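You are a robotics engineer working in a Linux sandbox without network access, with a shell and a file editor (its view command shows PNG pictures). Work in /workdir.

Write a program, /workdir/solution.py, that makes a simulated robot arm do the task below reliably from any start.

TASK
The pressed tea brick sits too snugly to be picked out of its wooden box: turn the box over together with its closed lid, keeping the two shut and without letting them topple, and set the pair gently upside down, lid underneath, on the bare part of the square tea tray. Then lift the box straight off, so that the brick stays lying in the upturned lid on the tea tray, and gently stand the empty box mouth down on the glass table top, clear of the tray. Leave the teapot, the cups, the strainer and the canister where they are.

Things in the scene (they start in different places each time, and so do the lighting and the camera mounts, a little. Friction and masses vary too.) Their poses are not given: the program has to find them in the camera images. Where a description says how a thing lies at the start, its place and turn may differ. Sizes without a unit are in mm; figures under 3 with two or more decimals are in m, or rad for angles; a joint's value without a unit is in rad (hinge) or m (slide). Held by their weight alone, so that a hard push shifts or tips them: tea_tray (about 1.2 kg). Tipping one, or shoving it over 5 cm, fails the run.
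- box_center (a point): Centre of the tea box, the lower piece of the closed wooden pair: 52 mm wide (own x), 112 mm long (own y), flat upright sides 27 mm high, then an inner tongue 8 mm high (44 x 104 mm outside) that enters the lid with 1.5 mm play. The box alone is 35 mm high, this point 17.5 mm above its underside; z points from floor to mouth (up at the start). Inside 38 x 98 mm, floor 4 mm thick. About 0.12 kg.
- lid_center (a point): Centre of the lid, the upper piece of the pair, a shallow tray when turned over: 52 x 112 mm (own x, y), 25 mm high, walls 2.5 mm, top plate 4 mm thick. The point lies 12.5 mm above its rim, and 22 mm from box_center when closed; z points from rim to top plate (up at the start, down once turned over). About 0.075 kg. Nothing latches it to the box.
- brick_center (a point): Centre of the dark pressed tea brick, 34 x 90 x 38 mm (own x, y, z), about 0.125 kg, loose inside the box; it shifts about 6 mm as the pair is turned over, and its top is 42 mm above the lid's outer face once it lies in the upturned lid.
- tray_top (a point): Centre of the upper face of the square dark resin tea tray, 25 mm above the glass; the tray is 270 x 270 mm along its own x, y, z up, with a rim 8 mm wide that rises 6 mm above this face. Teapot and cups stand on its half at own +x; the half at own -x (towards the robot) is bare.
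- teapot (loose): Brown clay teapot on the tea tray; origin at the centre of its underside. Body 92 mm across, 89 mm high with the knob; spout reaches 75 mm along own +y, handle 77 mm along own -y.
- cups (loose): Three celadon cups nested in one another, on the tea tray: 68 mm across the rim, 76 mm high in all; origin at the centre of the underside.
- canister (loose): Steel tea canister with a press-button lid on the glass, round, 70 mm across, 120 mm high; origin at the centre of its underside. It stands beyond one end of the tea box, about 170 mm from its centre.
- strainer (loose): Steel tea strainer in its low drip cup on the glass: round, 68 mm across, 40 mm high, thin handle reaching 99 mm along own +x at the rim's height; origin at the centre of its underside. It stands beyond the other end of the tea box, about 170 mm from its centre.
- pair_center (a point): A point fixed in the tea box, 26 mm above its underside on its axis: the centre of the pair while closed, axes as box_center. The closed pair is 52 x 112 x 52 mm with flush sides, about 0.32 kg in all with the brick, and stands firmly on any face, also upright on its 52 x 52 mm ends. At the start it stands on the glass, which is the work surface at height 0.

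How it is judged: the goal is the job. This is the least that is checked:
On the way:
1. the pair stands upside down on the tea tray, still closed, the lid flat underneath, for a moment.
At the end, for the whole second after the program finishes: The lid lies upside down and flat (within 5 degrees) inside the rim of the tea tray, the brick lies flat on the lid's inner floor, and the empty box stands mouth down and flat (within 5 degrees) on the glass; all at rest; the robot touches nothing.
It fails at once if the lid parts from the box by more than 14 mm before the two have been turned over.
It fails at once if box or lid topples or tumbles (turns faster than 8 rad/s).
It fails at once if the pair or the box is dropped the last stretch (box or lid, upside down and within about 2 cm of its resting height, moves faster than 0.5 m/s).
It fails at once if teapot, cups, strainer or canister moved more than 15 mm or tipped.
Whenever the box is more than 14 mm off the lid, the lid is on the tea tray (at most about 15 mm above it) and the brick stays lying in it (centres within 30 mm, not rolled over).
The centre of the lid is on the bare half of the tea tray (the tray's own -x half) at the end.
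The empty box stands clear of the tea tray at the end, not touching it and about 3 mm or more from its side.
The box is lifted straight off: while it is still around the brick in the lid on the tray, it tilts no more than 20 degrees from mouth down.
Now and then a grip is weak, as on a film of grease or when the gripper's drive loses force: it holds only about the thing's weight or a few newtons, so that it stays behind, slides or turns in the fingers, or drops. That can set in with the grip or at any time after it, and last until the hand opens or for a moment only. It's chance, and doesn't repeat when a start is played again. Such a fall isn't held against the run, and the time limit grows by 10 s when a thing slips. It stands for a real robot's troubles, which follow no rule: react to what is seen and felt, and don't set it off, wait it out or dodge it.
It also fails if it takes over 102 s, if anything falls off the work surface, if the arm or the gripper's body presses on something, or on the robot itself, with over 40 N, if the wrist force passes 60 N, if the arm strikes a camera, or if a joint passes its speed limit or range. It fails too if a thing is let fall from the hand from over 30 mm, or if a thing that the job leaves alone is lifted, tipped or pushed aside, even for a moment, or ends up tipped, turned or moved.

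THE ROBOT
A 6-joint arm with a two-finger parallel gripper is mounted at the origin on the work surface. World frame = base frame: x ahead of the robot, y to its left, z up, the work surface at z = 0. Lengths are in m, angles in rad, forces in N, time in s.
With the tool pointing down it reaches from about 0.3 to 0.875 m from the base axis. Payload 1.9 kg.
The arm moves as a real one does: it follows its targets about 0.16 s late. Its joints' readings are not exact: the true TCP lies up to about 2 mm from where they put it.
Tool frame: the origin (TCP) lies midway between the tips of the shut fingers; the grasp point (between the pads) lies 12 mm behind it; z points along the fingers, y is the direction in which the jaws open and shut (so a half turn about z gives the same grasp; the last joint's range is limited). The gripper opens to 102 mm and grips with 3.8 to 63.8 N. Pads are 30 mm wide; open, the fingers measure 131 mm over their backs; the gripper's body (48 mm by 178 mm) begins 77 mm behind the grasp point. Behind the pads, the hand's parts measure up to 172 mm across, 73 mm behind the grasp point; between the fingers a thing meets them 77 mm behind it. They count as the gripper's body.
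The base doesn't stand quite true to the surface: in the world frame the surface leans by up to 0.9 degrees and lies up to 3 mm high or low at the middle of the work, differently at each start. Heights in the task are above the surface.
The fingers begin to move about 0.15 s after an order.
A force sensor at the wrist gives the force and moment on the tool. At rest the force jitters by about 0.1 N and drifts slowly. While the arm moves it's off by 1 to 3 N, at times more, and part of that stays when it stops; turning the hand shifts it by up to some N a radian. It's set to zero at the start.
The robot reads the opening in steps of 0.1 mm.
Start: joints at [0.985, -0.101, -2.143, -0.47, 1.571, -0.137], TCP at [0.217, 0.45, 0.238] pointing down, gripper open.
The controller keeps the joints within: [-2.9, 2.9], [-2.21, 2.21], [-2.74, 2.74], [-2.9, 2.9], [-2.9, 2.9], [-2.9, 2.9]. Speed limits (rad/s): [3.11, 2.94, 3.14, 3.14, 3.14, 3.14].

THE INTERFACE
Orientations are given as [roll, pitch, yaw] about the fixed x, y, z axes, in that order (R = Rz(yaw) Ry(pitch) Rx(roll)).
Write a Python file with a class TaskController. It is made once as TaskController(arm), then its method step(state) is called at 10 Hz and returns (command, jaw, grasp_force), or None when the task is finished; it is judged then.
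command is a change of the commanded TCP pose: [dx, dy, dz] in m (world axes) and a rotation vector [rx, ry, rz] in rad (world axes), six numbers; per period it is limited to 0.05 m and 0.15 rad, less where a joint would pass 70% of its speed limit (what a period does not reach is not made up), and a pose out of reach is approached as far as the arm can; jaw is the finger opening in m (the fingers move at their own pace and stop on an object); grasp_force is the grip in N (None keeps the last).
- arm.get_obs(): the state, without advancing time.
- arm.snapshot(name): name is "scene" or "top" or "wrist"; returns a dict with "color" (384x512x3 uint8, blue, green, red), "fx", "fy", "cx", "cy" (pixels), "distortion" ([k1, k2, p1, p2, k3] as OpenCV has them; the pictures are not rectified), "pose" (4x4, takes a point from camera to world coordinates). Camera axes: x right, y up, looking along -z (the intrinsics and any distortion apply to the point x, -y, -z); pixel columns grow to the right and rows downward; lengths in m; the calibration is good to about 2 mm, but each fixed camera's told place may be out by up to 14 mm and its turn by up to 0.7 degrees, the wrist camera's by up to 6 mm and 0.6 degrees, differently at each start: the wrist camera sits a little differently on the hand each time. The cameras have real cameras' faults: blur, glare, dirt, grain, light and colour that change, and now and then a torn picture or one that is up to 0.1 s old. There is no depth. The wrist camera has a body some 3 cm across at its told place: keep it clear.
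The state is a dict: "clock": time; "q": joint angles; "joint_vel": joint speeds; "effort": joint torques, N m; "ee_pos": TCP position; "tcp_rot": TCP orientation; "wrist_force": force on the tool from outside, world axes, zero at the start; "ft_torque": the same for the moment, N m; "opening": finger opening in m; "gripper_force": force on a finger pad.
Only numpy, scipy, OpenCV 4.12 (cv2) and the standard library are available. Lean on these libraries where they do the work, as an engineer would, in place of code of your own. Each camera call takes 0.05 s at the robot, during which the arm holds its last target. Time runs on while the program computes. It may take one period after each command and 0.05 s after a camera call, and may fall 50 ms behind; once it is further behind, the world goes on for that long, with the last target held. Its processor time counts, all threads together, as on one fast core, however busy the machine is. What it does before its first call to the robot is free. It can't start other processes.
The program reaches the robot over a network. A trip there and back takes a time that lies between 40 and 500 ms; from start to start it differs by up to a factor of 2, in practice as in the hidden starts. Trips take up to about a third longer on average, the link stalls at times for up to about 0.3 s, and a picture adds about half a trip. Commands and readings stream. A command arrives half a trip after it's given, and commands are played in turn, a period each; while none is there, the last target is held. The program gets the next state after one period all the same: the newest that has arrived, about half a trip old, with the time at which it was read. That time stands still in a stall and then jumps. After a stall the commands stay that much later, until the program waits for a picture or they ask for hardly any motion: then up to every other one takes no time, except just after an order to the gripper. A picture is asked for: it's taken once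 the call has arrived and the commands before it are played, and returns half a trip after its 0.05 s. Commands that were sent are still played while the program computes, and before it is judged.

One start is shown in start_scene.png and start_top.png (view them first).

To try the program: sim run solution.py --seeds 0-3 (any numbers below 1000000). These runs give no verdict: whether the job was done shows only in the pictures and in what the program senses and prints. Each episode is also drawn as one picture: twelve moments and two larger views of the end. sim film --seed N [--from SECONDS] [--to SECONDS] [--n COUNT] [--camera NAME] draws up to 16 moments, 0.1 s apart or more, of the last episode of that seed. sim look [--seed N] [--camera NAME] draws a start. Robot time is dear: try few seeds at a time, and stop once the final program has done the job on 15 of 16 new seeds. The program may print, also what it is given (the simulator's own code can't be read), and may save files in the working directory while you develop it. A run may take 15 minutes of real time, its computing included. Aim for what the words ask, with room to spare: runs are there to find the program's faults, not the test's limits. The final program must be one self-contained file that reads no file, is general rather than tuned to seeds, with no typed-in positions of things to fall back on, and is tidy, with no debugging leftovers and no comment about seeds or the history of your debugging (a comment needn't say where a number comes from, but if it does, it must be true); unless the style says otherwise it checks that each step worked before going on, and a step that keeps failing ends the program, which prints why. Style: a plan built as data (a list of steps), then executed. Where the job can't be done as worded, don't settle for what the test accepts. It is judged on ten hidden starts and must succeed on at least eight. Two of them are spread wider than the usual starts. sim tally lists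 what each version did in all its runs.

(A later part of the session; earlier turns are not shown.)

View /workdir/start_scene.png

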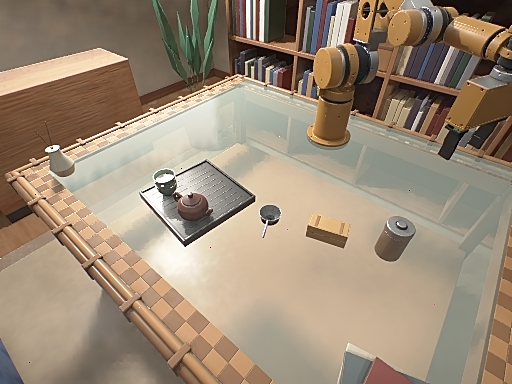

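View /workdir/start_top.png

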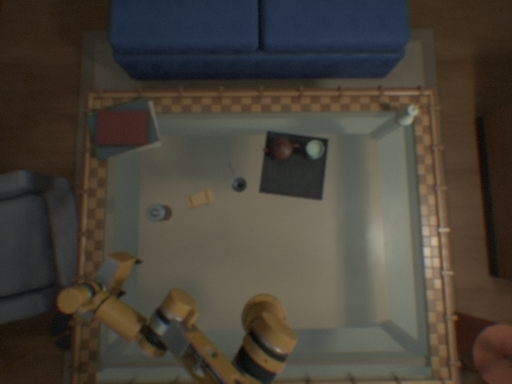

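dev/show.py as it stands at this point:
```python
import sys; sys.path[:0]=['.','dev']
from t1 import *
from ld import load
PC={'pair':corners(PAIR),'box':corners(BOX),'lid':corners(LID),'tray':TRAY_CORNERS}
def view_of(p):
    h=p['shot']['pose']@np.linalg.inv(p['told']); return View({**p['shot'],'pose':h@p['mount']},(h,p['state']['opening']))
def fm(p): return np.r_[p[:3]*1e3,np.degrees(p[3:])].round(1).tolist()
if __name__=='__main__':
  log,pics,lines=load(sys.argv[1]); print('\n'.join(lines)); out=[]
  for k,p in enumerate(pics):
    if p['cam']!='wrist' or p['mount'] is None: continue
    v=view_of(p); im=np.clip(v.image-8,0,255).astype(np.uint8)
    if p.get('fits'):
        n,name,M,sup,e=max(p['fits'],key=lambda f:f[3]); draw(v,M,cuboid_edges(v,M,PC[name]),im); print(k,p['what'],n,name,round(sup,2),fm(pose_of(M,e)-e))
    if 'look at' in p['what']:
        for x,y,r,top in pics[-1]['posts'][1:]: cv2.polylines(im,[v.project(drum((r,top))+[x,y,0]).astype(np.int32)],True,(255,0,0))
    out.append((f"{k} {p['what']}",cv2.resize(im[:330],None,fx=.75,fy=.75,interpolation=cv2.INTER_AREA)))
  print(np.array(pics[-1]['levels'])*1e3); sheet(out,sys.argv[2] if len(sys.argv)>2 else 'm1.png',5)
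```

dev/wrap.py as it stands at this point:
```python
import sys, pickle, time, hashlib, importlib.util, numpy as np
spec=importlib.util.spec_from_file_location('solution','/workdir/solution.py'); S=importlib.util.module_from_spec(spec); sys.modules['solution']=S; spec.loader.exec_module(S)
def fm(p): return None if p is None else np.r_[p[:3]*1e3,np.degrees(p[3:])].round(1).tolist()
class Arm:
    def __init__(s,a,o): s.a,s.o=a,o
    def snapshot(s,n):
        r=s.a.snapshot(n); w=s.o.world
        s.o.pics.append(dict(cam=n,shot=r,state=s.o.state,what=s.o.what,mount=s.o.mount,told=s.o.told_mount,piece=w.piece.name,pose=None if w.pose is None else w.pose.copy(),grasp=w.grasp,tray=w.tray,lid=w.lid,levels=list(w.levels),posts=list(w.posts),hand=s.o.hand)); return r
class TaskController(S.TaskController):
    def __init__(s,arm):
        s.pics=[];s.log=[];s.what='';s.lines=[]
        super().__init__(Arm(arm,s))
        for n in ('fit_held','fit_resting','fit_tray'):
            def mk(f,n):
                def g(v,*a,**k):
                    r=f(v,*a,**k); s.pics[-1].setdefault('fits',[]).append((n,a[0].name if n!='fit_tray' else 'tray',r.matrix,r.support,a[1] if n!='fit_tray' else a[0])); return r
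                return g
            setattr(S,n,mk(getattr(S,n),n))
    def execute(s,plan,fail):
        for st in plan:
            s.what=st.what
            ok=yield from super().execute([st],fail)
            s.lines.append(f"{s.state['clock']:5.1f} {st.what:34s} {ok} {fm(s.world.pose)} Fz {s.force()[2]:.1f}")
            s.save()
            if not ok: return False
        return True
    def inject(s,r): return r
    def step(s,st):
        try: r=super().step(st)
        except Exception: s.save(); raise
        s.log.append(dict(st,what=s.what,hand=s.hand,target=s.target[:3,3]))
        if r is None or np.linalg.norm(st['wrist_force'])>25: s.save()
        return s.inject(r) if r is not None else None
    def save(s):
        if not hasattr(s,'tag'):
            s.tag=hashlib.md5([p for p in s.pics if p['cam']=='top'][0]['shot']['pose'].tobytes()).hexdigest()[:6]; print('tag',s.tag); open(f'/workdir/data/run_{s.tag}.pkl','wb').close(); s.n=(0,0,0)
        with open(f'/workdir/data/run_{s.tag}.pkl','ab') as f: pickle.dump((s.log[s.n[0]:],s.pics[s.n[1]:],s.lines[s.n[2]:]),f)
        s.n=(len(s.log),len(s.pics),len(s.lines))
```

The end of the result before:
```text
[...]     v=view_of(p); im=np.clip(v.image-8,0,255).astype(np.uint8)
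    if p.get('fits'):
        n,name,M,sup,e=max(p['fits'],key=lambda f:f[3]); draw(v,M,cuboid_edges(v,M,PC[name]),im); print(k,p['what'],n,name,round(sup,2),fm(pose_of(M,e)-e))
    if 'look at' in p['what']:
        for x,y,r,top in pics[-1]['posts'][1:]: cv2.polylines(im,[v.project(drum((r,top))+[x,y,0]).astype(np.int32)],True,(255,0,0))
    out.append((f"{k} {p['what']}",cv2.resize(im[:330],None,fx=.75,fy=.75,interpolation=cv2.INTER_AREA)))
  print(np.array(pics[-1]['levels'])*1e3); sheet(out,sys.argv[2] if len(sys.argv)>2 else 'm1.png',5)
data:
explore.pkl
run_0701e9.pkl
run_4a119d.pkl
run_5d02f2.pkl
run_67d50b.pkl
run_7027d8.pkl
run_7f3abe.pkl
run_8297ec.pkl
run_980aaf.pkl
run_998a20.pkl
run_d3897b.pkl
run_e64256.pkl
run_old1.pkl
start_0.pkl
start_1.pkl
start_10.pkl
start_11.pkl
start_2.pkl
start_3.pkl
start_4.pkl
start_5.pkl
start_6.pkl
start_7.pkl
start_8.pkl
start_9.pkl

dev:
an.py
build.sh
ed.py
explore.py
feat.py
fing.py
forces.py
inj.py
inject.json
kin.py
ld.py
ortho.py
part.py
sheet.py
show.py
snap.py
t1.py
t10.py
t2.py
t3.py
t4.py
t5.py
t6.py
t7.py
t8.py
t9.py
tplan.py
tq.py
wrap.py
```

```bash
cd /workdir && cp solution.py dev/solution_v1.py && sim run dev/wrap.py --seeds 113 && sim run dev/wrap.py --seeds 115; cat dev/forces.py dev/t9.py dev/t10.py dev/t1.py dev/ld.py
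```

```text
seed 113: stopped at 0.71 s: the program stopped with an error, or used up its computing time (0.71 s)
  peaks (forces smoothed over 0.04 s; joint_speed as a share of its limit): {'wrist_N': 0.02, 'joint_speed': 0.0}
  printed:
    Traceback (most recent call last):
      File "/workdir/dev/wrap.py", line 29, in step
        try: r=super().step(st)
               ~~~~~~~~~~~~^^^^
      File "/workdir/solution.py", line 947, in step
        command = next(self.program, None)
      File "/workdir/solution.py", line 955, in run
        while not (yield from self.execute(SURVEY, failures)):
                   ^^^^^^^^^^^^^^^^^^^^^^^^^^^^^^^^^^^^^^^^^
      File "/workdir/dev/wrap.py", line 24, in execute
        s.save()
        ~~~~~~^^
      File "/workdir/dev/wrap.py", line 36, in save
        s.tag=hashlib.md5([p for p in s.pics if p['cam']=='top'][0]['shot']['pose'].tobytes()).hexdigest()[:6]; print('tag',s.tag); open(f'/workdir/data/run_{s.tag}.pkl','wb').close(); s.n=(0,0,0)
                          ~~~~~~~~~~~~~~~~~~~~~~~~~~~~~~~~~~~~~~^^^
    IndexError: list index out of range
    
    During handling of the above exception, another exception occurred:
    
    Traceback (most recent call last):
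      File "/workdir/dev/wrap.py", line 30, in step
        except Exception: s.save(); raise
                          ~~~~~~^^
      File "/workdir/dev/wrap.py", line 36, in save
        s.tag=hashlib.md5([p for p in s.pics if p['cam']=='top'][0]['shot']['pose'].tobytes()).hexdigest()[:6]; print('tag',s.tag); open(f'/workdir/data/run_{s.tag}.pkl','wb').close(); s.n=(0,0,0)
                          ~~~~~~~~~~~~~~~~~~~~~~~~~~~~~~~~~~~~~~^^^
    IndexError: list index out of range
seed 113 drawn, picture: /workdir/pics/film_50_113.png
1 run
seed 115: stopped at 0.75 s: the program stopped with an error, or used up its computing time (0.75 s)
  peaks (forces smoothed over 0.04 s; joint_speed as a share of its limit): {'wrist_N': 0.02, 'joint_speed': 0.0}
  printed:
    Traceback (most recent call last):
      File "/workdir/dev/wrap.py", line 29, in step
        try: r=super().step(st)
               ~~~~~~~~~~~~^^^^
      File "/workdir/solution.py", line 947, in step
        command = next(self.program, None)
      File "/workdir/solution.py", line 955, in run
        while not (yield from self.execute(SURVEY, failures)):
                   ^^^^^^^^^^^^^^^^^^^^^^^^^^^^^^^^^^^^^^^^^
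      File "/workdir/dev/wrap.py", line 24, in execute
        s.save()
        ~~~~~~^^
      File "/workdir/dev/wrap.py", line 36, in save
        s.tag=hashlib.md5([p for p in s.pics if p['cam']=='top'][0]['shot']['pose'].tobytes()).hexdigest()[:6]; print('tag',s.tag); open(f'/workdir/data/run_{s.tag}.pkl','wb').close(); s.n=(0,0,0)
                          ~~~~~~~~~~~~~~~~~~~~~~~~~~~~~~~~~~~~~~^^^
    IndexError: list index out of range
    
    During handling of the above exception, another exception occurred:
    
    Traceback (most recent call last):
      File "/workdir/dev/wrap.py", line 30, in step
        except Exception: s.save(); raise
                          ~~~~~~^^
      File "/workdir/dev/wrap.py", line 36, in save
        s.tag=hashlib.md5([p for p in s.pics if p['cam']=='top'][0]['shot']['pose'].tobytes()).hexdigest()[:6]; print('tag',s.tag); open(f'/workdir/data/run_{s.tag}.pkl','wb').close(); s.n=(0,0,0)
                          ~~~~~~~~~~~~~~~~~~~~~~~~~~~~~~~~~~~~~~^^^
    IndexError: list index out of range
seed 115 drawn, picture: /workdir/pics/film_51_115.png
1 run
import sys,pickle,numpy as np
from ld import load
from itertools import groupby
for tag in sys.argv[1:]:
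  log,pics,lines=load(tag); print(tag)
  for w,g in groupby(log,lambda l:l['what']):
    g=list(g); F=np.array([l['wrist_force'] for l in g]); z=F[:,2]
    j=max([np.median(z[i-3:i])-np.median(z[i-10:i-4]) for i in range(10,len(z)+1)]+[0])
    print(f"  {g[0]['clock']:5.1f} {w:36s} Fz {z.min():5.1f} {z.max():5.1f} end {z[-1]:5.1f} |F| {np.linalg.norm(F,axis=1).max():5.1f} jump {j:4.1f} pad {min(l['gripper_force'] for l in g):.1f}")
import sys; sys.path[:0]=['.','dev']
from show import *
PCS={'pair':PAIR,'box':BOX,'lid':LID}; R=[]
for tag in ['old1','7027d8','4a119d','7f3abe','0701e9','d3897b','980aaf','e64256','998a20','5d02f2','8297ec']:
  log,pics,lines=load(tag)
  for k,p in enumerate(pics):
    if not p.get('fits') or (tag=='8297ec' and k>26): continue
    n,name,M,sup,e=max(p['fits'],key=lambda f:f[3]); w=p['what']
    if 'put down' in w:
        v=view_of(p); t=time.process_time(); f=fit_held(v,PCS[name],e,partial(World(tray=p['tray'],lid=p['lid'],levels=p['levels']).resting,PCS[name])); print(tag,k,name,round(f.support,2),fm(pose_of(f.matrix,e)),fm(pose_of(f.matrix,e)-e),round(time.process_time()-t,2))
    if 'check the box' in w or ('again' in w and name=='box'): R.append((round(float(shows_hollow(view_of(p),pitched(pose_of(M,e),LID_DOWN))),3),tag,k))
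print(sorted(R))
import sys; sys.path[:0]=['.','dev']
from show import *
for tag in sys.argv[1:]:
  log,pics,lines=load(tag); sc=View([p for p in pics if p['cam']=='scene'][-1]['shot']); p=[p for p in pics if p['what']=='look at the pair'][-1]; v=view_of(p); pair=pitched(pose_of(p['fits'][-1][2],p['pose']),0)
  canister = drum((CANISTER.radius, 0), (CANISTER.radius, CANISTER.height - 0.006)); strainer = drum((0.75 * STRAINER.radius, 0), (STRAINER.radius, STRAINER.height))
  ends = [offset(pair, along=side * NEIGHBOUR_DISTANCE, up=-PAIR.height / 2) for side in (1, -1)]; r=[]
  for view in (sc,v):
    f=view.features(0*DARK); r.append([[search(view,f,s,e,.04)[0] for s,e in zip((canister,strainer),o)] for o in (ends,ends[::-1])])
  r=np.array(r); c,s=spot_neighbours([sc,v],pair); print(tag,r.ravel(),'diff',(r[:,0]-r[:,1]).sum(1), np.array([transform(np.linalg.inv(frame(pair)),x[None,:3])[0,:2] for x in (c,s)]).ravel().round(3)*1e3)
import sys,time,pickle; sys.path[:0]=['.','dev']
from solution import *
from sheet import sheet
np.set_printoptions(precision=2,suppress=True,linewidth=200)
def handm(st): return rigid(Rotation.from_euler('xyz',st['tcp_rot']).as_matrix(),st['ee_pos'])@np.linalg.inv(HAND_TO_TOOL)
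def draw(view,M,edges,im=None,col=(0,0,255),k=1):
    im=np.clip(view.image-8,0,255).astype(np.uint8) if im is None else im
    for a,b,_ in edges:
        p=view.project(transform(M,np.array([a,b])))*k+(k-1)/2; cv2.line(im,(p[0]*16).astype(int),(p[1]*16).astype(int),col,1,cv2.LINE_AA,4)
    return im
if __name__=='__main__':
  log,pics=pickle.load(open('data/explore.pkl','rb'))
  Q=np.array([l['q'] for l in log]); H=np.array([pose_of(handm(l),np.zeros(5)) for l in log]); print('ik',np.abs(solve_arm(H)[0]-Q).max(0)*100)
  out=[];C=[]
  for i in range(12):
    d=pickle.load(open(f'data/start_{i}.pkl','rb')); h=handm(d['state']); t=time.process_time()
    v=View(d['wrist'],hand=(h,.102)); f=calibrate_wrist(v); c=np.r_[f.matrix[:3,3]*1e3,np.degrees(Rotation.from_matrix(f.matrix[:3,:3]).as_rotvec())];C.append(c)
    print(i,c,f.support,time.process_time()-t)
    im=cv2.resize(np.clip(v.image,0,255).astype(np.uint8),None,fx=2,fy=2)
    out.append((str(i),draw(v,h@np.linalg.inv(f.matrix),finger_edges(),im,k=2)[400:640,120:760]))
  print(np.mean(C,0),np.std(C,0)); sheet(out,'m1.png',3)
import pickle
def load(tag):
    out=[[],[],[]]
    with open(f'/workdir/data/run_{tag}.pkl','rb') as f:
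        while True:
            try: c=pickle.load(f)
            except EOFError: return out
            for o,x in zip(out,c): o+=x
```

```bash
cd /workdir && sed -i "s/^    def save(s):/    def save(s):\n        if not any(p['cam']=='top' for p in s.pics): return/" dev/wrap.py && sim run dev/wrap.py --seeds 113 && sim run dev/wrap.py --seeds 115
```

```text
seed 113: ran (89.22 s, 3.03 s of it while the program computed)
  peaks (forces smoothed over 0.04 s; joint_speed as a share of its limit): {'wrist_N': 11.17, 'joint_speed': 0.42}
  printed:
    tag 5f82c4
    25.4 s: could not carry the pair over the tray: it has slid in the fingers
    44.5 s: could not carry the pair over the tray: it has slid in the fingers
    87.7 s: done
seed 113 drawn, picture: /workdir/pics/film_52_113.png
1 run
seed 115: ran (64.78 s, 3.88 s of it while the program computed)
  peaks (forces smoothed over 0.04 s; joint_speed as a share of its limit): {'wrist_N': 20.89, 'joint_speed': 0.48}
  printed:
    tag c737bb
    18.7 s: could not turn the pair on end: its weight has left the hand
    63.2 s: done
seed 115 drawn, picture: /workdir/pics/film_53_115.png
1 run
```

```bash
cd /workdir && python3 dev/show.py 5f82c4 m1.png; python3 - <<'E'
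import sys; sys.path[:0]=['.','dev']
from show import *
log,pics,lines=load('c737bb'); print('\n'.join(lines))
for l in log:
    if 15<l['clock']<23:
        h=pose_of(hand_matrix(l),l['hand'])
        print(f"{l['clock']:.2f} {l['what'][:14]:14s} F {l['wrist_force']} lean {lean_of(l):.2f} load {load_of(l):.2f} pad {l['gripper_force']:.1f} op {l['opening']*1e3:.1f} {fm(h)} cmd {fm(l['hand'])[2::2]}")
print(np.array(pics[-1]['levels'])*1e3)
E
```

View /workdir/m1.png

```text
  0.5 calibrate the wrist camera         True None Fz 0.1
  0.5 survey the table                   True None Fz 0.1
  3.8 look at the tray                   True None Fz 0.4
  6.2 look at the pair                   True [569.7, -303.4, 25.8, 110.7, 0.0] Fz 0.5
  9.1 move up to the pair                True [569.7, -299.8, 26.9, -69.6, 0.0] Fz 0.3
 10.8 reach for the pair                 True [569.7, -299.8, 26.9, -69.6, 0.0] Fz 0.6
 11.6 grip the pair                      True [569.8, -299.1, 26.7, -69.6, 0.0] Fz 0.5
 12.6 lift the pair                      True [569.8, -299.1, 26.7, -69.6, 0.0] Fz -2.6
 15.7 turn the pair on end               True [410.3, -222.8, 64.6, -118.5, 89.9] Fz -4.1
 17.9 set down the upright pair          True [410.6, -223.3, 57.9, -118.7, 90.0] Fz 0.5
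 18.5 let go of the upright pair         True [410.6, -223.3, 57.9, -118.7, 90.0] Fz -0.8
 18.5 check that the pair stands         True [410.6, -223.3, 57.9, -118.7, 90.0] Fz -0.8
 21.2 swing round to the box's side      True [410.6, -223.3, 57.9, -118.7, 90.0] Fz 0.2
 22.0 grip the upright pair              True [410.6, -223.6, 57.7, -118.7, 90.0] Fz 0.3
 23.1 lift the upright pair              True [410.6, -223.6, 57.7, -118.7, 90.0] Fz -2.8
 25.4 carry the pair over the tray       False [392.2, -25.4, 83.3, -110.9, 89.9] Fz -2.6
 34.8 put down what is in the hand       True [395.7, -47.8, 60.1, -111.0, 90.0] Fz 0.3
 37.4 find the piece again               True [386.2, -69.8, 58.7, -112.7, 90.0] Fz 0.3
 39.4 move up to the pair                True [386.3, -70.5, 58.0, -110.6, 90.0] Fz 0.6
 41.2 reach for the pair                 True [386.3, -70.5, 58.0, -110.6, 90.0] Fz 0.5
 42.0 grip the pair                      True [386.4, -70.4, 58.2, -110.6, 90.0] Fz 0.5
 43.3 lift the pair                      True [386.4, -70.4, 58.2, -110.6, 90.0] Fz -2.8
 44.5 carry the pair over the tray       False [418.0, -28.0, 82.8, -109.6, 90.0] Fz -2.8
 53.4 put down what is in the hand       True [421.6, -18.5, 61.5, -109.6, 90.0] Fz 0.5
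 56.0 find the piece again               True [411.7, -44.7, 59.2, -111.5, 90.0] Fz 0.1
 58.0 move up to the pair                True [412.1, -42.8, 58.8, -109.4, 90.0] Fz 0.5
 59.7 reach for the pair                 True [412.1, -42.8, 58.8, -109.4, 90.0] Fz 0.3
 60.5 grip the pair                      True [412.2, -42.9, 58.8, -109.4, 90.0] Fz 0.3
 61.6 lift the pair                      True [412.2, -42.9, 58.8, -109.4, 90.0] Fz -2.4
 65.2 carry the pair over the tray       True [490.4, 96.1, 92.1, -105.1, 89.9] Fz -2.9
 68.3 turn the pair lid down             True [490.7, 96.8, 62.5, -105.0, 179.9] Fz -4.0
 70.9 set down the turned pair           True [491.1, 96.7, 54.1, -105.1, 180.0] Fz -1.2
 71.5 let go of the turned pair          True [491.1, 96.7, 54.1, -105.1, 180.0] Fz -0.5
 73.3 move up to the turned pair         True [491.2, 95.9, 52.9, -104.6, 180.0] Fz 0.3
 73.6 check that the pair lies lid down  True [491.2, 95.9, 52.9, -104.6, 180.0] Fz 0.3
 75.1 reach for the box                  True [491.2, 95.9, 52.9, -104.6, 180.0] Fz 0.2
 75.9 grip the box                       True [491.3, 96.0, 53.2, -104.6, 180.0] Fz -0.1
 77.7 lift the box off the lid           True [491.2, 96.0, 99.2, -104.6, 180.0] Fz -1.0
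 80.6 carry the box to the glass         True [351.1, 256.4, 30.1, -105.1, 180.0] Fz -1.0
 83.4 set down the box                   True [351.4, 257.1, 20.8, -105.1, 180.0] Fz 1.3
 84.1 let go of the box                  True [351.4, 257.1, 20.8, -105.1, 180.0] Fz 0.2
 86.0 check the box                      True [350.6, 256.2, 20.7, -105.6, 180.0] Fz 0.2
 87.7 check lid and brick                True [350.6, 256.2, 20.7, -105.6, 180.0] Fz -0.1
3 look at the tray fit_tray tray 0.98 [-9.7, -6.9, 1.8, 0.9, 0.2]
4 look at the pair fit_resting pair 0.93 [-9.5, -10.9, -0.2, 1.7, -0.0]
5 move up to the pair fit_resting pair 0.93 [-0.0, 3.6, 1.1, -0.4, -0.0]
6 grip the pair fit_held pair 0.95 [0.0, 1.1, -1.0, 0.1, 0.1]
7 turn the pair on end fit_held pair 1.0 [0.4, -0.0, -0.9, 0.2, 1.1]
8 set down the upright pair fit_held pair 1.0 [0.4, -0.1, -0.8, 0.2, 0.8]
9 check that the pair stands fit_held pair 0.98 [-0.3, -1.1, -0.7, 0.1, 2.9]
10 grip the upright pair fit_held pair 0.77 [-0.1, -1.3, -1.0, -0.1, 0.4]
11 carry the pair over the tray fit_held pair 0.94 [6.0, 14.6, -12.6, 0.0, 0.5]
12 carry the pair over the tray fit_held pair 0.91 [6.1, 14.8, -12.6, 0.1, 0.9]
13 put down what is in the hand fit_held pair 0.89 [0.0, 0.0, 0.4, -0.0, 0.6]
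14 put down what is in the hand fit_held pair 0.91 [-0.0, -0.2, 0.3, 0.0, 0.4]
15 put down what is in the hand fit_held pair 0.9 [4.1, 9.3, 13.4, 0.1, 2.8]
16 put down what is in the hand fit_held pair 0.9 [3.4, 7.0, 12.7, -0.0, -0.2]
17 find the piece again fit_resting pair 0.84 [-9.5, -21.9, -6.7, -91.7, -0.4]
18 move up to the pair fit_resting pair 0.86 [0.1, -0.7, -0.7, 2.1, 0.4]
19 grip the pair fit_held pair 0.68 [0.4, -0.4, -0.0, -0.0, 0.2]
20 carry the pair over the tray fit_held pair 0.91 [5.7, 14.9, -12.4, -0.2, 0.1]
21 carry the pair over the tray fit_held pair 0.92 [5.8, 15.2, -12.3, -0.1, 0.5]
22 put down what is in the hand fit_held pair 0.92 [0.1, -0.0, 0.2, -0.2, 0.4]
23 put down what is in the hand fit_held pair 0.94 [-0.0, -0.4, 0.1, -0.2, -0.2]
24 put down what is in the hand fit_held pair 0.96 [3.7, 7.9, 12.8, -0.2, 0.9]
25 put down what is in the hand fit_held pair 0.94 [3.9, 9.3, 13.3, -0.1, 2.5]
26 find the piece again fit_resting pair 0.93 [-9.9, -26.2, -2.7, -91.9, 1.2]
27 move up to the pair fit_resting pair 0.9 [0.4, 1.9, -0.4, 2.1, 0.3]
28 grip the pair fit_held pair 0.8 [0.3, -0.8, -0.7, 0.1, 0.0]
29 carry the pair over the tray fit_held pair 0.91 [5.5, 14.5, -13.0, -0.2, -0.1]
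30 carry the pair over the tray fit_held pair 0.76 [0.7, 0.3, -0.2, 0.0, 0.5]
31 carry the pair over the tray fit_held pair 0.95 [0.5, -0.4, 0.1, -0.1, -0.3]
32 turn the pair lid down fit_held pair 0.99 [0.5, -0.4, -0.7, 0.2, -1.5]
33 set down the turned pair fit_held pair 0.99 [0.5, -0.3, -0.5, 0.3, -1.4]
34 move up to the turned pair fit_resting pair 1.0 [0.0, -0.8, -1.1, 0.5, 0.0]
35 grip the box fit_held pair 1.0 [0.3, -0.3, -0.1, 0.0, 0.0]
36 lift the box off the lid fit_held box 0.89 [-0.2, -2.6, -0.9, -0.1, -2.0]
37 carry the box to the glass fit_held box 0.88 [0.0, 0.1, 0.8, -0.0, -0.6]
38 set down the box fit_held box 0.88 [0.1, 0.1, 0.8, -0.0, -0.5]
39 check the box fit_resting box 0.91 [-0.7, -0.9, -0.1, -0.5, -0.1]
40 check lid and brick fit_resting lid 1.0 [-0.7, -0.4, 3.2, -0.1, 0.0]
[[ 559.54  130.13    1.76    2.  ]
 [ 569.75 -303.41   -0.21    4.  ]
 [ 569.84 -299.11    0.66    1.5 ]
 [ 410.64 -223.28    1.91    1.5 ]
 [ 410.57 -223.65    1.71    1.5 ]
 [ 395.67  -47.83    4.12    1.5 ]
 [ 386.42  -70.35    2.25    1.5 ]
 [ 421.59  -18.52    5.48    1.5 ]
 [ 412.19  -42.87    2.77    1.5 ]
 [ 491.14   96.7     3.06    1.5 ]
 [ 491.32   95.99    2.16    1.5 ]
 [ 351.38  257.11    3.27    1.5 ]]
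  0.4 calibrate the wrist camera         True None Fz 0.1
  0.4 survey the table                   True None Fz 0.1
  4.8 look at the tray                   True None Fz 0.2
  7.2 look at the pair                   True [620.7, 142.7, 24.3, 83.2, 0.0] Fz -0.2
 12.7 move up to the pair                True [621.6, 157.8, 22.2, -96.7, 0.0] Fz -0.4
 14.3 reach for the pair                 True [621.6, 157.8, 22.2, -96.7, 0.0] Fz -0.3
 15.2 grip the pair                      True [620.8, 150.7, 22.4, -96.7, 0.0] Fz -0.4
 16.4 lift the pair                      True [620.8, 150.7, 22.4, -96.7, 0.0] Fz -3.4
 18.7 turn the pair on end               False [620.8, 150.7, 22.4, -96.7, 0.0] Fz 1.4
 23.0 put down what is in the hand       True [431.4, -5.7, 55.4, -92.7, 90.0] Fz -0.0
 25.9 find the piece again               True [433.4, -6.5, 54.4, -92.3, 90.0] Fz -0.1
 28.1 move up to the pair                True [433.4, -7.5, 54.7, -92.0, 90.0] Fz -0.6
 30.0 reach for the pair                 True [433.4, -7.5, 54.7, -92.0, 90.0] Fz -0.7
 30.8 grip the pair                      True [431.7, -6.6, 55.2, -92.4, 90.0] Fz -0.4
 31.9 lift the pair                      True [431.7, -6.6, 55.2, -92.4, 90.0] Fz -3.4
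 36.7 bring the pair into the open       True [312.3, -245.2, 61.1, -128.5, 90.2] Fz -3.3
 41.0 carry the pair over the tray       True [466.9, -310.5, 85.4, -101.5, 90.2] Fz -3.5
 44.2 turn the pair lid down             True [467.1, -310.3, 55.4, -100.9, 180.1] Fz -3.0
 45.8 set down the turned pair           True [467.8, -311.0, 51.0, -101.0, 180.0] Fz 0.4
 46.4 let go of the turned pair          True [467.8, -311.0, 51.0, -101.0, 180.0] Fz -0.1
 48.6 move up to the turned pair         True [468.3, -313.7, 51.3, -101.0, 180.0] Fz -0.2
 49.0 check that the pair lies lid down  True [468.3, -313.7, 51.3, -101.0, 180.0] Fz -0.0
 50.5 reach for the box                  True [468.3, -313.7, 51.3, -101.0, 180.0] Fz 0.1
 51.3 grip the box                       True [466.6, -312.9, 51.1, -101.1, 180.0] Fz -0.1
 53.5 lift the box off the lid           True [466.5, -312.9, 96.1, -101.1, 180.0] Fz -1.2
 56.2 carry the box to the glass         True [307.3, -310.5, 23.3, -101.3, 180.1] Fz -1.2
 58.2 set down the box                   True [307.7, -311.6, 18.3, -101.3, 180.0] Fz 5.2
 58.8 let go of the box                  True [307.7, -311.6, 18.3, -101.3, 180.0] Fz 0.0
 61.4 check the box                      True [307.5, -312.6, 18.2, -101.2, 180.0] Fz -0.1
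 63.2 check lid and brick                True [307.5, -312.6, 18.2, -101.2, 180.0] Fz -0.1
15.03 grip the pair  F [ 1.17  1.17 -0.19] lean -0.71 load 4.37 pad 0.1 op 53.6 [621.7, 157.9, 25.5, -96.8, -45.1] cmd [25.2, -45.0]
15.12 grip the pair  F [ 0.88  1.29 -0.51] lean -0.71 load 4.69 pad 7.2 op 52.0 [621.7, 158.0, 25.5, -96.8, -45.1] cmd [25.2, -45.0]
15.23 lift the pair  F [ 1.69  1.32 -0.43] lean -0.71 load 4.81 pad 22.0 op 51.9 [621.7, 157.9, 25.5, -96.7, -45.1] cmd [25.7, -45.0]
15.71 lift the pair  F [ 1.59  1.25 -0.29] lean -0.71 load 4.75 pad 22.0 op 51.9 [621.7, 157.9, 25.5, -96.7, -45.1] cmd [27.1, -45.0]
15.80 lift the pair  F [ 1.69  1.34 -0.39] lean -0.71 load 4.78 pad 22.0 op 51.9 [621.7, 157.9, 25.5, -96.7, -45.1] cmd [28.5, -45.0]
15.92 lift the pair  F [ 1.71  1.26 -0.38] lean -0.71 load 4.75 pad 22.0 op 51.9 [621.7, 157.9, 25.5, -96.7, -45.1] cmd [29.9, -45.0]
16.02 lift the pair  F [ 1.41  1.26 -3.45] lean -0.71 load 7.82 pad 22.0 op 51.9 [621.5, 157.9, 25.6, -96.8, -45.1] cmd [31.3, -45.0]
16.11 lift the pair  F [ 1.31  1.1  -3.74] lean -0.71 load 7.82 pad 22.0 op 51.9 [621.1, 157.7, 26.4, -96.8, -45.1] cmd [32.2, -45.0]
16.21 lift the pair  F [ 0.91  0.81 -3.6 ] lean -0.71 load 7.79 pad 22.0 op 51.9 [621.3, 157.8, 28.4, -96.8, -45.1] cmd [32.2, -45.0]
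16.31 lift the pair  F [ 1.15  1.33 -3.36] lean -0.71 load 7.79 pad 22.0 op 51.9 [621.5, 157.9, 30.2, -96.8, -45.1] cmd [32.2, -45.0]
16.41 turn the pair  F [ 1.49  0.61 -3.25] lean -0.71 load 7.80 pad 22.0 op 51.9 [621.6, 157.9, 31.5, -96.8, -45.1] cmd [32.6, -44.7]
16.51 turn the pair  F [ 1.47  1.1  -3.17] lean -0.71 load 7.75 pad 22.0 op 51.9 [621.6, 157.9, 32.2, -96.8, -45.1] cmd [33.7, -43.9]
16.61 turn the pair  F [ 1.32  1.1  -3.3 ] lean -0.71 load 7.97 pad 22.0 op 51.9 [621.5, 157.9, 32.3, -96.8, -45.1] cmd [35.4, -42.5]
16.71 turn the pair  F [ 1.57  1.23 -3.73] lean -0.71 load 7.82 pad 22.0 op 51.9 [621.0, 157.5, 32.3, -96.7, -45.0] cmd [37.7, -40.4]
16.81 turn the pair  F [ 2.15  0.9  -3.25] lean -0.70 load 8.00 pad 22.0 op 51.9 [619.2, 156.3, 32.7, -96.7, -44.5] cmd [40.6, -37.8]
16.92 turn the pair  F [ 1.44  1.23 -4.35] lean -0.69 load 8.01 pad 22.0 op 51.9 [615.1, 153.1, 34.0, -96.6, -43.3] cmd [43.7, -34.7]
17.01 turn the pair  F [ 1.74  0.88 -3.39] lean -0.67 load 8.06 pad 22.0 op 51.9 [610.0, 149.0, 35.8, -96.6, -41.9] cmd [46.7, -31.7]
17.12 turn the pair  F [ 1.4   1.85 -3.81] lean -0.64 load 7.97 pad 22.0 op 51.9 [601.5, 142.3, 38.5, -96.5, -39.5] cmd [49.7, -28.5]
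17.22 turn the pair  F [ 1.38  0.78 -3.39] lean -0.60 load 7.91 pad 22.0 op 51.9 [591.9, 134.7, 41.6, -96.4, -36.8] cmd [52.5, -25.3]
17.31 turn the pair  F [ 0.98  0.64 -2.18] lean -0.56 load 7.90 pad 22.0 op 51.9 [582.3, 127.2, 44.6, -96.3, -34.1] cmd [55.3, -22.0]
17.42 turn the pair  F [ 1.36  1.23 -3.38] lean -0.51 load 7.95 pad 22.0 op 51.9 [570.6, 118.2, 48.0, -96.1, -30.8] cmd [58.1, -18.5]
17.50 turn the pair  F [ 1.37  1.66 -3.42] lean -0.47 load 8.02 pad 22.0 op 51.9 [561.4, 111.4, 50.5, -96.0, -28.2] cmd [60.7, -14.9]
17.60 turn the pair  F [ 1.07  0.71 -3.03] lean -0.42 load 7.79 pad 22.0 op 51.9 [550.3, 103.3, 53.3, -95.8, -25.0] cmd [63.2, -11.1]
17.72 turn the pair  F [ 0.7   1.53 -2.6 ] lean -0.36 load 8.16 pad 22.0 op 51.9 [537.2, 94.0, 56.5, -95.6, -21.0] cmd [65.6, -7.1]
17.81 turn the pair  F [ 1.96  0.6  -3.42] lean 0.00 load 3.42 pad 22.0 op 51.9 [527.0, 86.6, 58.9, -95.5, -17.8] cmd [67.7, -2.8]
17.91 turn the pair  F [ 1.82  0.64 -2.83] lean 0.00 load 2.83 pad 22.0 op 51.9 [515.8, 78.5, 61.5, -95.3, -14.2] cmd [69.6, 1.6]
18.01 turn the pair  F [ 0.95  0.97 -2.51] lean 0.00 load 2.51 pad 22.0 op 51.9 [504.7, 70.3, 63.9, -95.1, -10.3] cmd [71.2, 6.1]
18.11 turn the pair  F [ 1.33 -0.29 -2.56] lean 0.00 load 2.56 pad 22.0 op 51.9 [493.8, 62.1, 66.2, -94.8, -6.2] cmd [72.3, 10.7]
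18.21 turn the pair  F [ 1.22  0.14 -3.04] lean 0.00 load 3.04 pad 22.0 op 51.9 [483.2, 53.8, 68.2, -94.6, -2.0] cmd [73.1, 15.2]
18.31 turn the pair  F [ 0.05  0.58 -2.29] lean 0.00 load 2.29 pad 22.0 op 51.9 [473.3, 45.6, 69.9, -94.4, 2.4] cmd [73.3, 19.8]
18.39 turn the pair  F [ 1.25  1.93 -1.91] lean 0.00 load 1.91 pad 22.0 op 51.9 [466.0, 38.8, 71.4, -94.2, 6.1] cmd [73.2, 24.4]
18.51 turn the pair  F [1.65 0.17 0.04] lean 0.00 load -0.04 pad 22.0 op 51.9 [456.9, 29.6, 73.2, -93.9, 11.4] cmd [72.6, 29.0]
18.61 turn the pair  F [1.76 0.19 1.4 ] lean 0.00 load -1.40 pad 22.0 op 51.9 [450.3, 22.1, 74.2, -93.6, 15.9] cmd [71.5, 33.5]
18.69 put down what  F [ 1.86 -0.42  2.89] lean 0.34 load 0.69 pad 22.0 op 51.9 [445.4, 16.0, 74.7, -93.4, 19.7] cmd [71.5, 33.5]
18.81 put down what  F [ 2.49 -0.19  6.96] lean 0.42 load -3.77 pad 22.0 op 51.9 [439.5, 7.7, 74.9, -93.2, 25.1] cmd [71.5, 33.5]
18.91 put down what  F [1.69 1.26 7.74] lean 0.49 load -7.10 pad 22.0 op 51.9 [435.2, 0.9, 74.5, -93.0, 29.5] cmd [71.5, 33.5]
19.01 put down what  F [ 2.53 -0.26  6.29] lean 0.53 load -4.44 pad 22.0 op 51.9 [432.7, -4.8, 74.2, -93.2, 32.0] cmd [71.5, 33.5]
19.11 put down what  F [ 2.45 -1.57  7.25] lean 0.54 load -0.93 pad 22.0 op 51.9 [431.8, -5.8, 74.0, -93.2, 32.9] cmd [71.5, 33.5]
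19.22 put down what  F [ 1.92 -2.48  7.64] lean 0.55 load -0.86 pad 22.0 op 51.9 [431.5, -5.4, 73.9, -93.1, 33.2] cmd [71.5, 33.5]
19.31 put down what  F [ 1.67 -2.19  7.91] lean 0.55 load -0.96 pad 22.0 op 51.9 [431.4, -5.1, 73.9, -93.0, 33.3] cmd [71.5, 33.5]
19.42 put down what  F [ 1.76 -2.08  8.13] lean 0.55 load -0.66 pad 22.0 op 51.9 [431.4, -5.0, 73.9, -93.0, 33.3] cmd [71.5, 33.5]
19.51 put down what  F [ 1.82 -2.14  7.81] lean 0.55 load -0.78 pad 22.0 op 51.9 [431.4, -5.0, 73.9, -93.0, 33.3] cmd [71.5, 33.5]
19.60 put down what  F [ 2.   -1.87  8.  ] lean 0.55 load -0.89 pad 22.0 op 51.9 [431.4, -4.9, 73.9, -93.0, 33.3] cmd [71.5, 33.5]
19.71 put down what  F [ 1.81 -1.96  7.92] lean 0.55 load -0.92 pad 22.0 op 51.9 [431.4, -4.9, 73.9, -93.0, 33.3] cmd [71.5, 33.5]
19.81 put down what  F [ 1.95 -1.94  7.83] lean 0.55 load -0.95 pad 22.0 op 51.9 [431.4, -4.9, 73.9, -93.0, 33.3] cmd [71.5, 33.5]
19.90 put down what  F [ 1.83 -1.84  7.91] lean 0.55 load -0.87 pad 22.0 op 51.9 [431.4, -4.9, 73.9, -93.0, 33.3] cmd [71.5, 33.5]
20.02 put down what  F [ 1.88 -2.03  7.87] lean 0.55 load -0.93 pad 22.0 op 51.9 [431.4, -4.9, 73.9, -93.0, 33.3] cmd [71.5, 33.5]
20.11 put down what  F [ 1.89 -2.09  7.84] lean 0.55 load -0.80 pad 22.0 op 51.9 [431.4, -4.9, 73.9, -93.0, 33.3] cmd [71.5, 33.5]
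20.21 put down what  F [ 1.8  -1.9   7.91] lean 0.55 load -0.92 pad 22.0 op 51.9 [431.4, -4.9, 73.9, -93.0, 33.3] cmd [74.2, 33.4]
20.77 put down what  F [ 1.88 -1.98  8.03] lean 0.55 load -0.81 pad 22.0 op 51.9 [431.4, -4.9, 73.9, -93.0, 33.3] cmd [74.3, 34.1]
20.88 put down what  F [ 2.5  -1.67  7.67] lean 0.55 load -0.90 pad 22.0 op 51.9 [431.4, -4.9, 73.9, -93.0, 33.3] cmd [74.3, 35.3]
20.98 put down what  F [ 2.81 -0.9   5.34] lean 0.55 load -0.14 pad 22.0 op 51.9 [431.2, -4.8, 73.9, -92.9, 33.5] cmd [74.0, 37.2]
21.07 put down what  F [ 2.14 -1.32  4.98] lean 0.56 load 1.50 pad 22.0 op 51.9 [431.0, -4.6, 73.8, -92.8, 33.8] cmd [73.5, 39.5]
21.18 put down what  F [ 1.62 -1.25  4.  ] lean 0.57 load 2.06 pad 22.0 op 51.9 [430.6, -4.5, 73.6, -92.8, 34.7] cmd [72.7, 41.7]
21.27 put down what  F [ 0.83 -1.25  6.05] lean 0.59 load 0.25 pad 22.0 op 51.9 [430.5, -4.7, 73.3, -92.7, 36.1] cmd [72.1, 43.4]
21.37 put down what  F [ 1.19 -1.42  5.89] lean 0.61 load 0.01 pad 22.0 op 51.9 [430.5, -5.1, 72.7, -92.7, 37.8] cmd [71.6, 44.4]
21.48 put down what  F [ 1.25 -2.03  5.61] lean 0.64 load 0.11 pad 22.0 op 51.9 [430.5, -6.0, 72.0, -92.6, 40.1] cmd [71.4, 44.9]
21.57 put down what  F [ 1.19 -1.9   6.08] lean 0.67 load -0.37 pad 22.0 op 51.9 [430.5, -6.7, 71.3, -92.7, 41.8] cmd [71.4, 44.9]
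21.68 put down what  F [ 0.76 -1.92  5.9 ] lean 0.69 load -0.73 pad 22.0 op 51.9 [430.5, -7.3, 70.7, -92.7, 43.5] cmd [71.4, 44.9]
21.77 put down what  F [ 0.93 -1.68  5.95] lean 0.70 load -0.85 pad 22.0 op 51.9 [430.5, -7.7, 70.3, -92.7, 44.4] cmd [71.4, 44.9]
21.88 put down what  F [-0.04 -2.08  7.94] lean 0.71 load -1.43 pad 22.0 op 51.9 [430.6, -7.8, 70.2, -92.7, 44.9] cmd [71.4, 44.9]
21.98 put down what  F [ 0.82 -2.2   6.17] lean 0.71 load 1.47 pad 22.0 op 51.9 [430.6, -7.8, 70.2, -92.7, 45.0] cmd [71.0, 44.9]
22.07 put down what  F [ 1.22 -2.11  5.61] lean 0.71 load 2.01 pad 22.0 op 51.9 [430.6, -7.7, 70.2, -92.7, 45.0] cmd [70.6, 44.9]
22.18 put down what  F [ 0.72 -2.08  6.17] lean 0.71 load 1.52 pad 22.0 op 51.9 [430.6, -7.7, 70.2, -92.6, 45.0] cmd [70.2, 44.9]
22.27 put down what  F [-0.01 -1.78  9.71] lean 0.71 load -1.90 pad 22.0 op 51.9 [430.7, -7.5, 70.2, -92.7, 45.1] cmd [70.2, 44.9]
22.38 put down what  F [-1.38 -1.5  14.1 ] lean 0.71 load -6.85 pad 22.0 op 51.9 [430.9, -7.4, 70.1, -92.7, 45.1] cmd [70.2, 44.9]
22.72 put down what  F [-2.96 -0.13 20.25] lean 0.71 load -14.41 pad 22.0 op 51.9 [431.5, -7.3, 70.0, -92.7, 45.2] cmd [70.2, 44.9]
22.82 put down what  F [-3.07 -0.12 20.29] lean 0.71 load -14.43 pad 22.0 op 51.9 [431.5, -7.3, 70.0, -92.7, 45.2] cmd [70.2, 44.9]
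22.92 put down what  F [ 0.83 -0.05 -0.55] lean 0.71 load 4.73 pad 0.0 op 55.3 [430.6, -7.6, 69.2, -92.7, 45.1] cmd [70.2, 44.9]
[[ 535.36 -272.83   -2.03    2.  ]
 [ 620.71  142.67   -1.67    4.  ]
 [ 620.83  150.72   -3.6     1.5 ]
 [ 431.37   -5.7    -0.64    1.5 ]
 [ 431.69   -6.56   -0.82    1.5 ]
 [ 467.76 -310.99   -0.05    1.5 ]
 [ 466.59 -312.92    0.06    1.5 ]
 [ 307.73 -311.6     0.83    1.5 ]]
```

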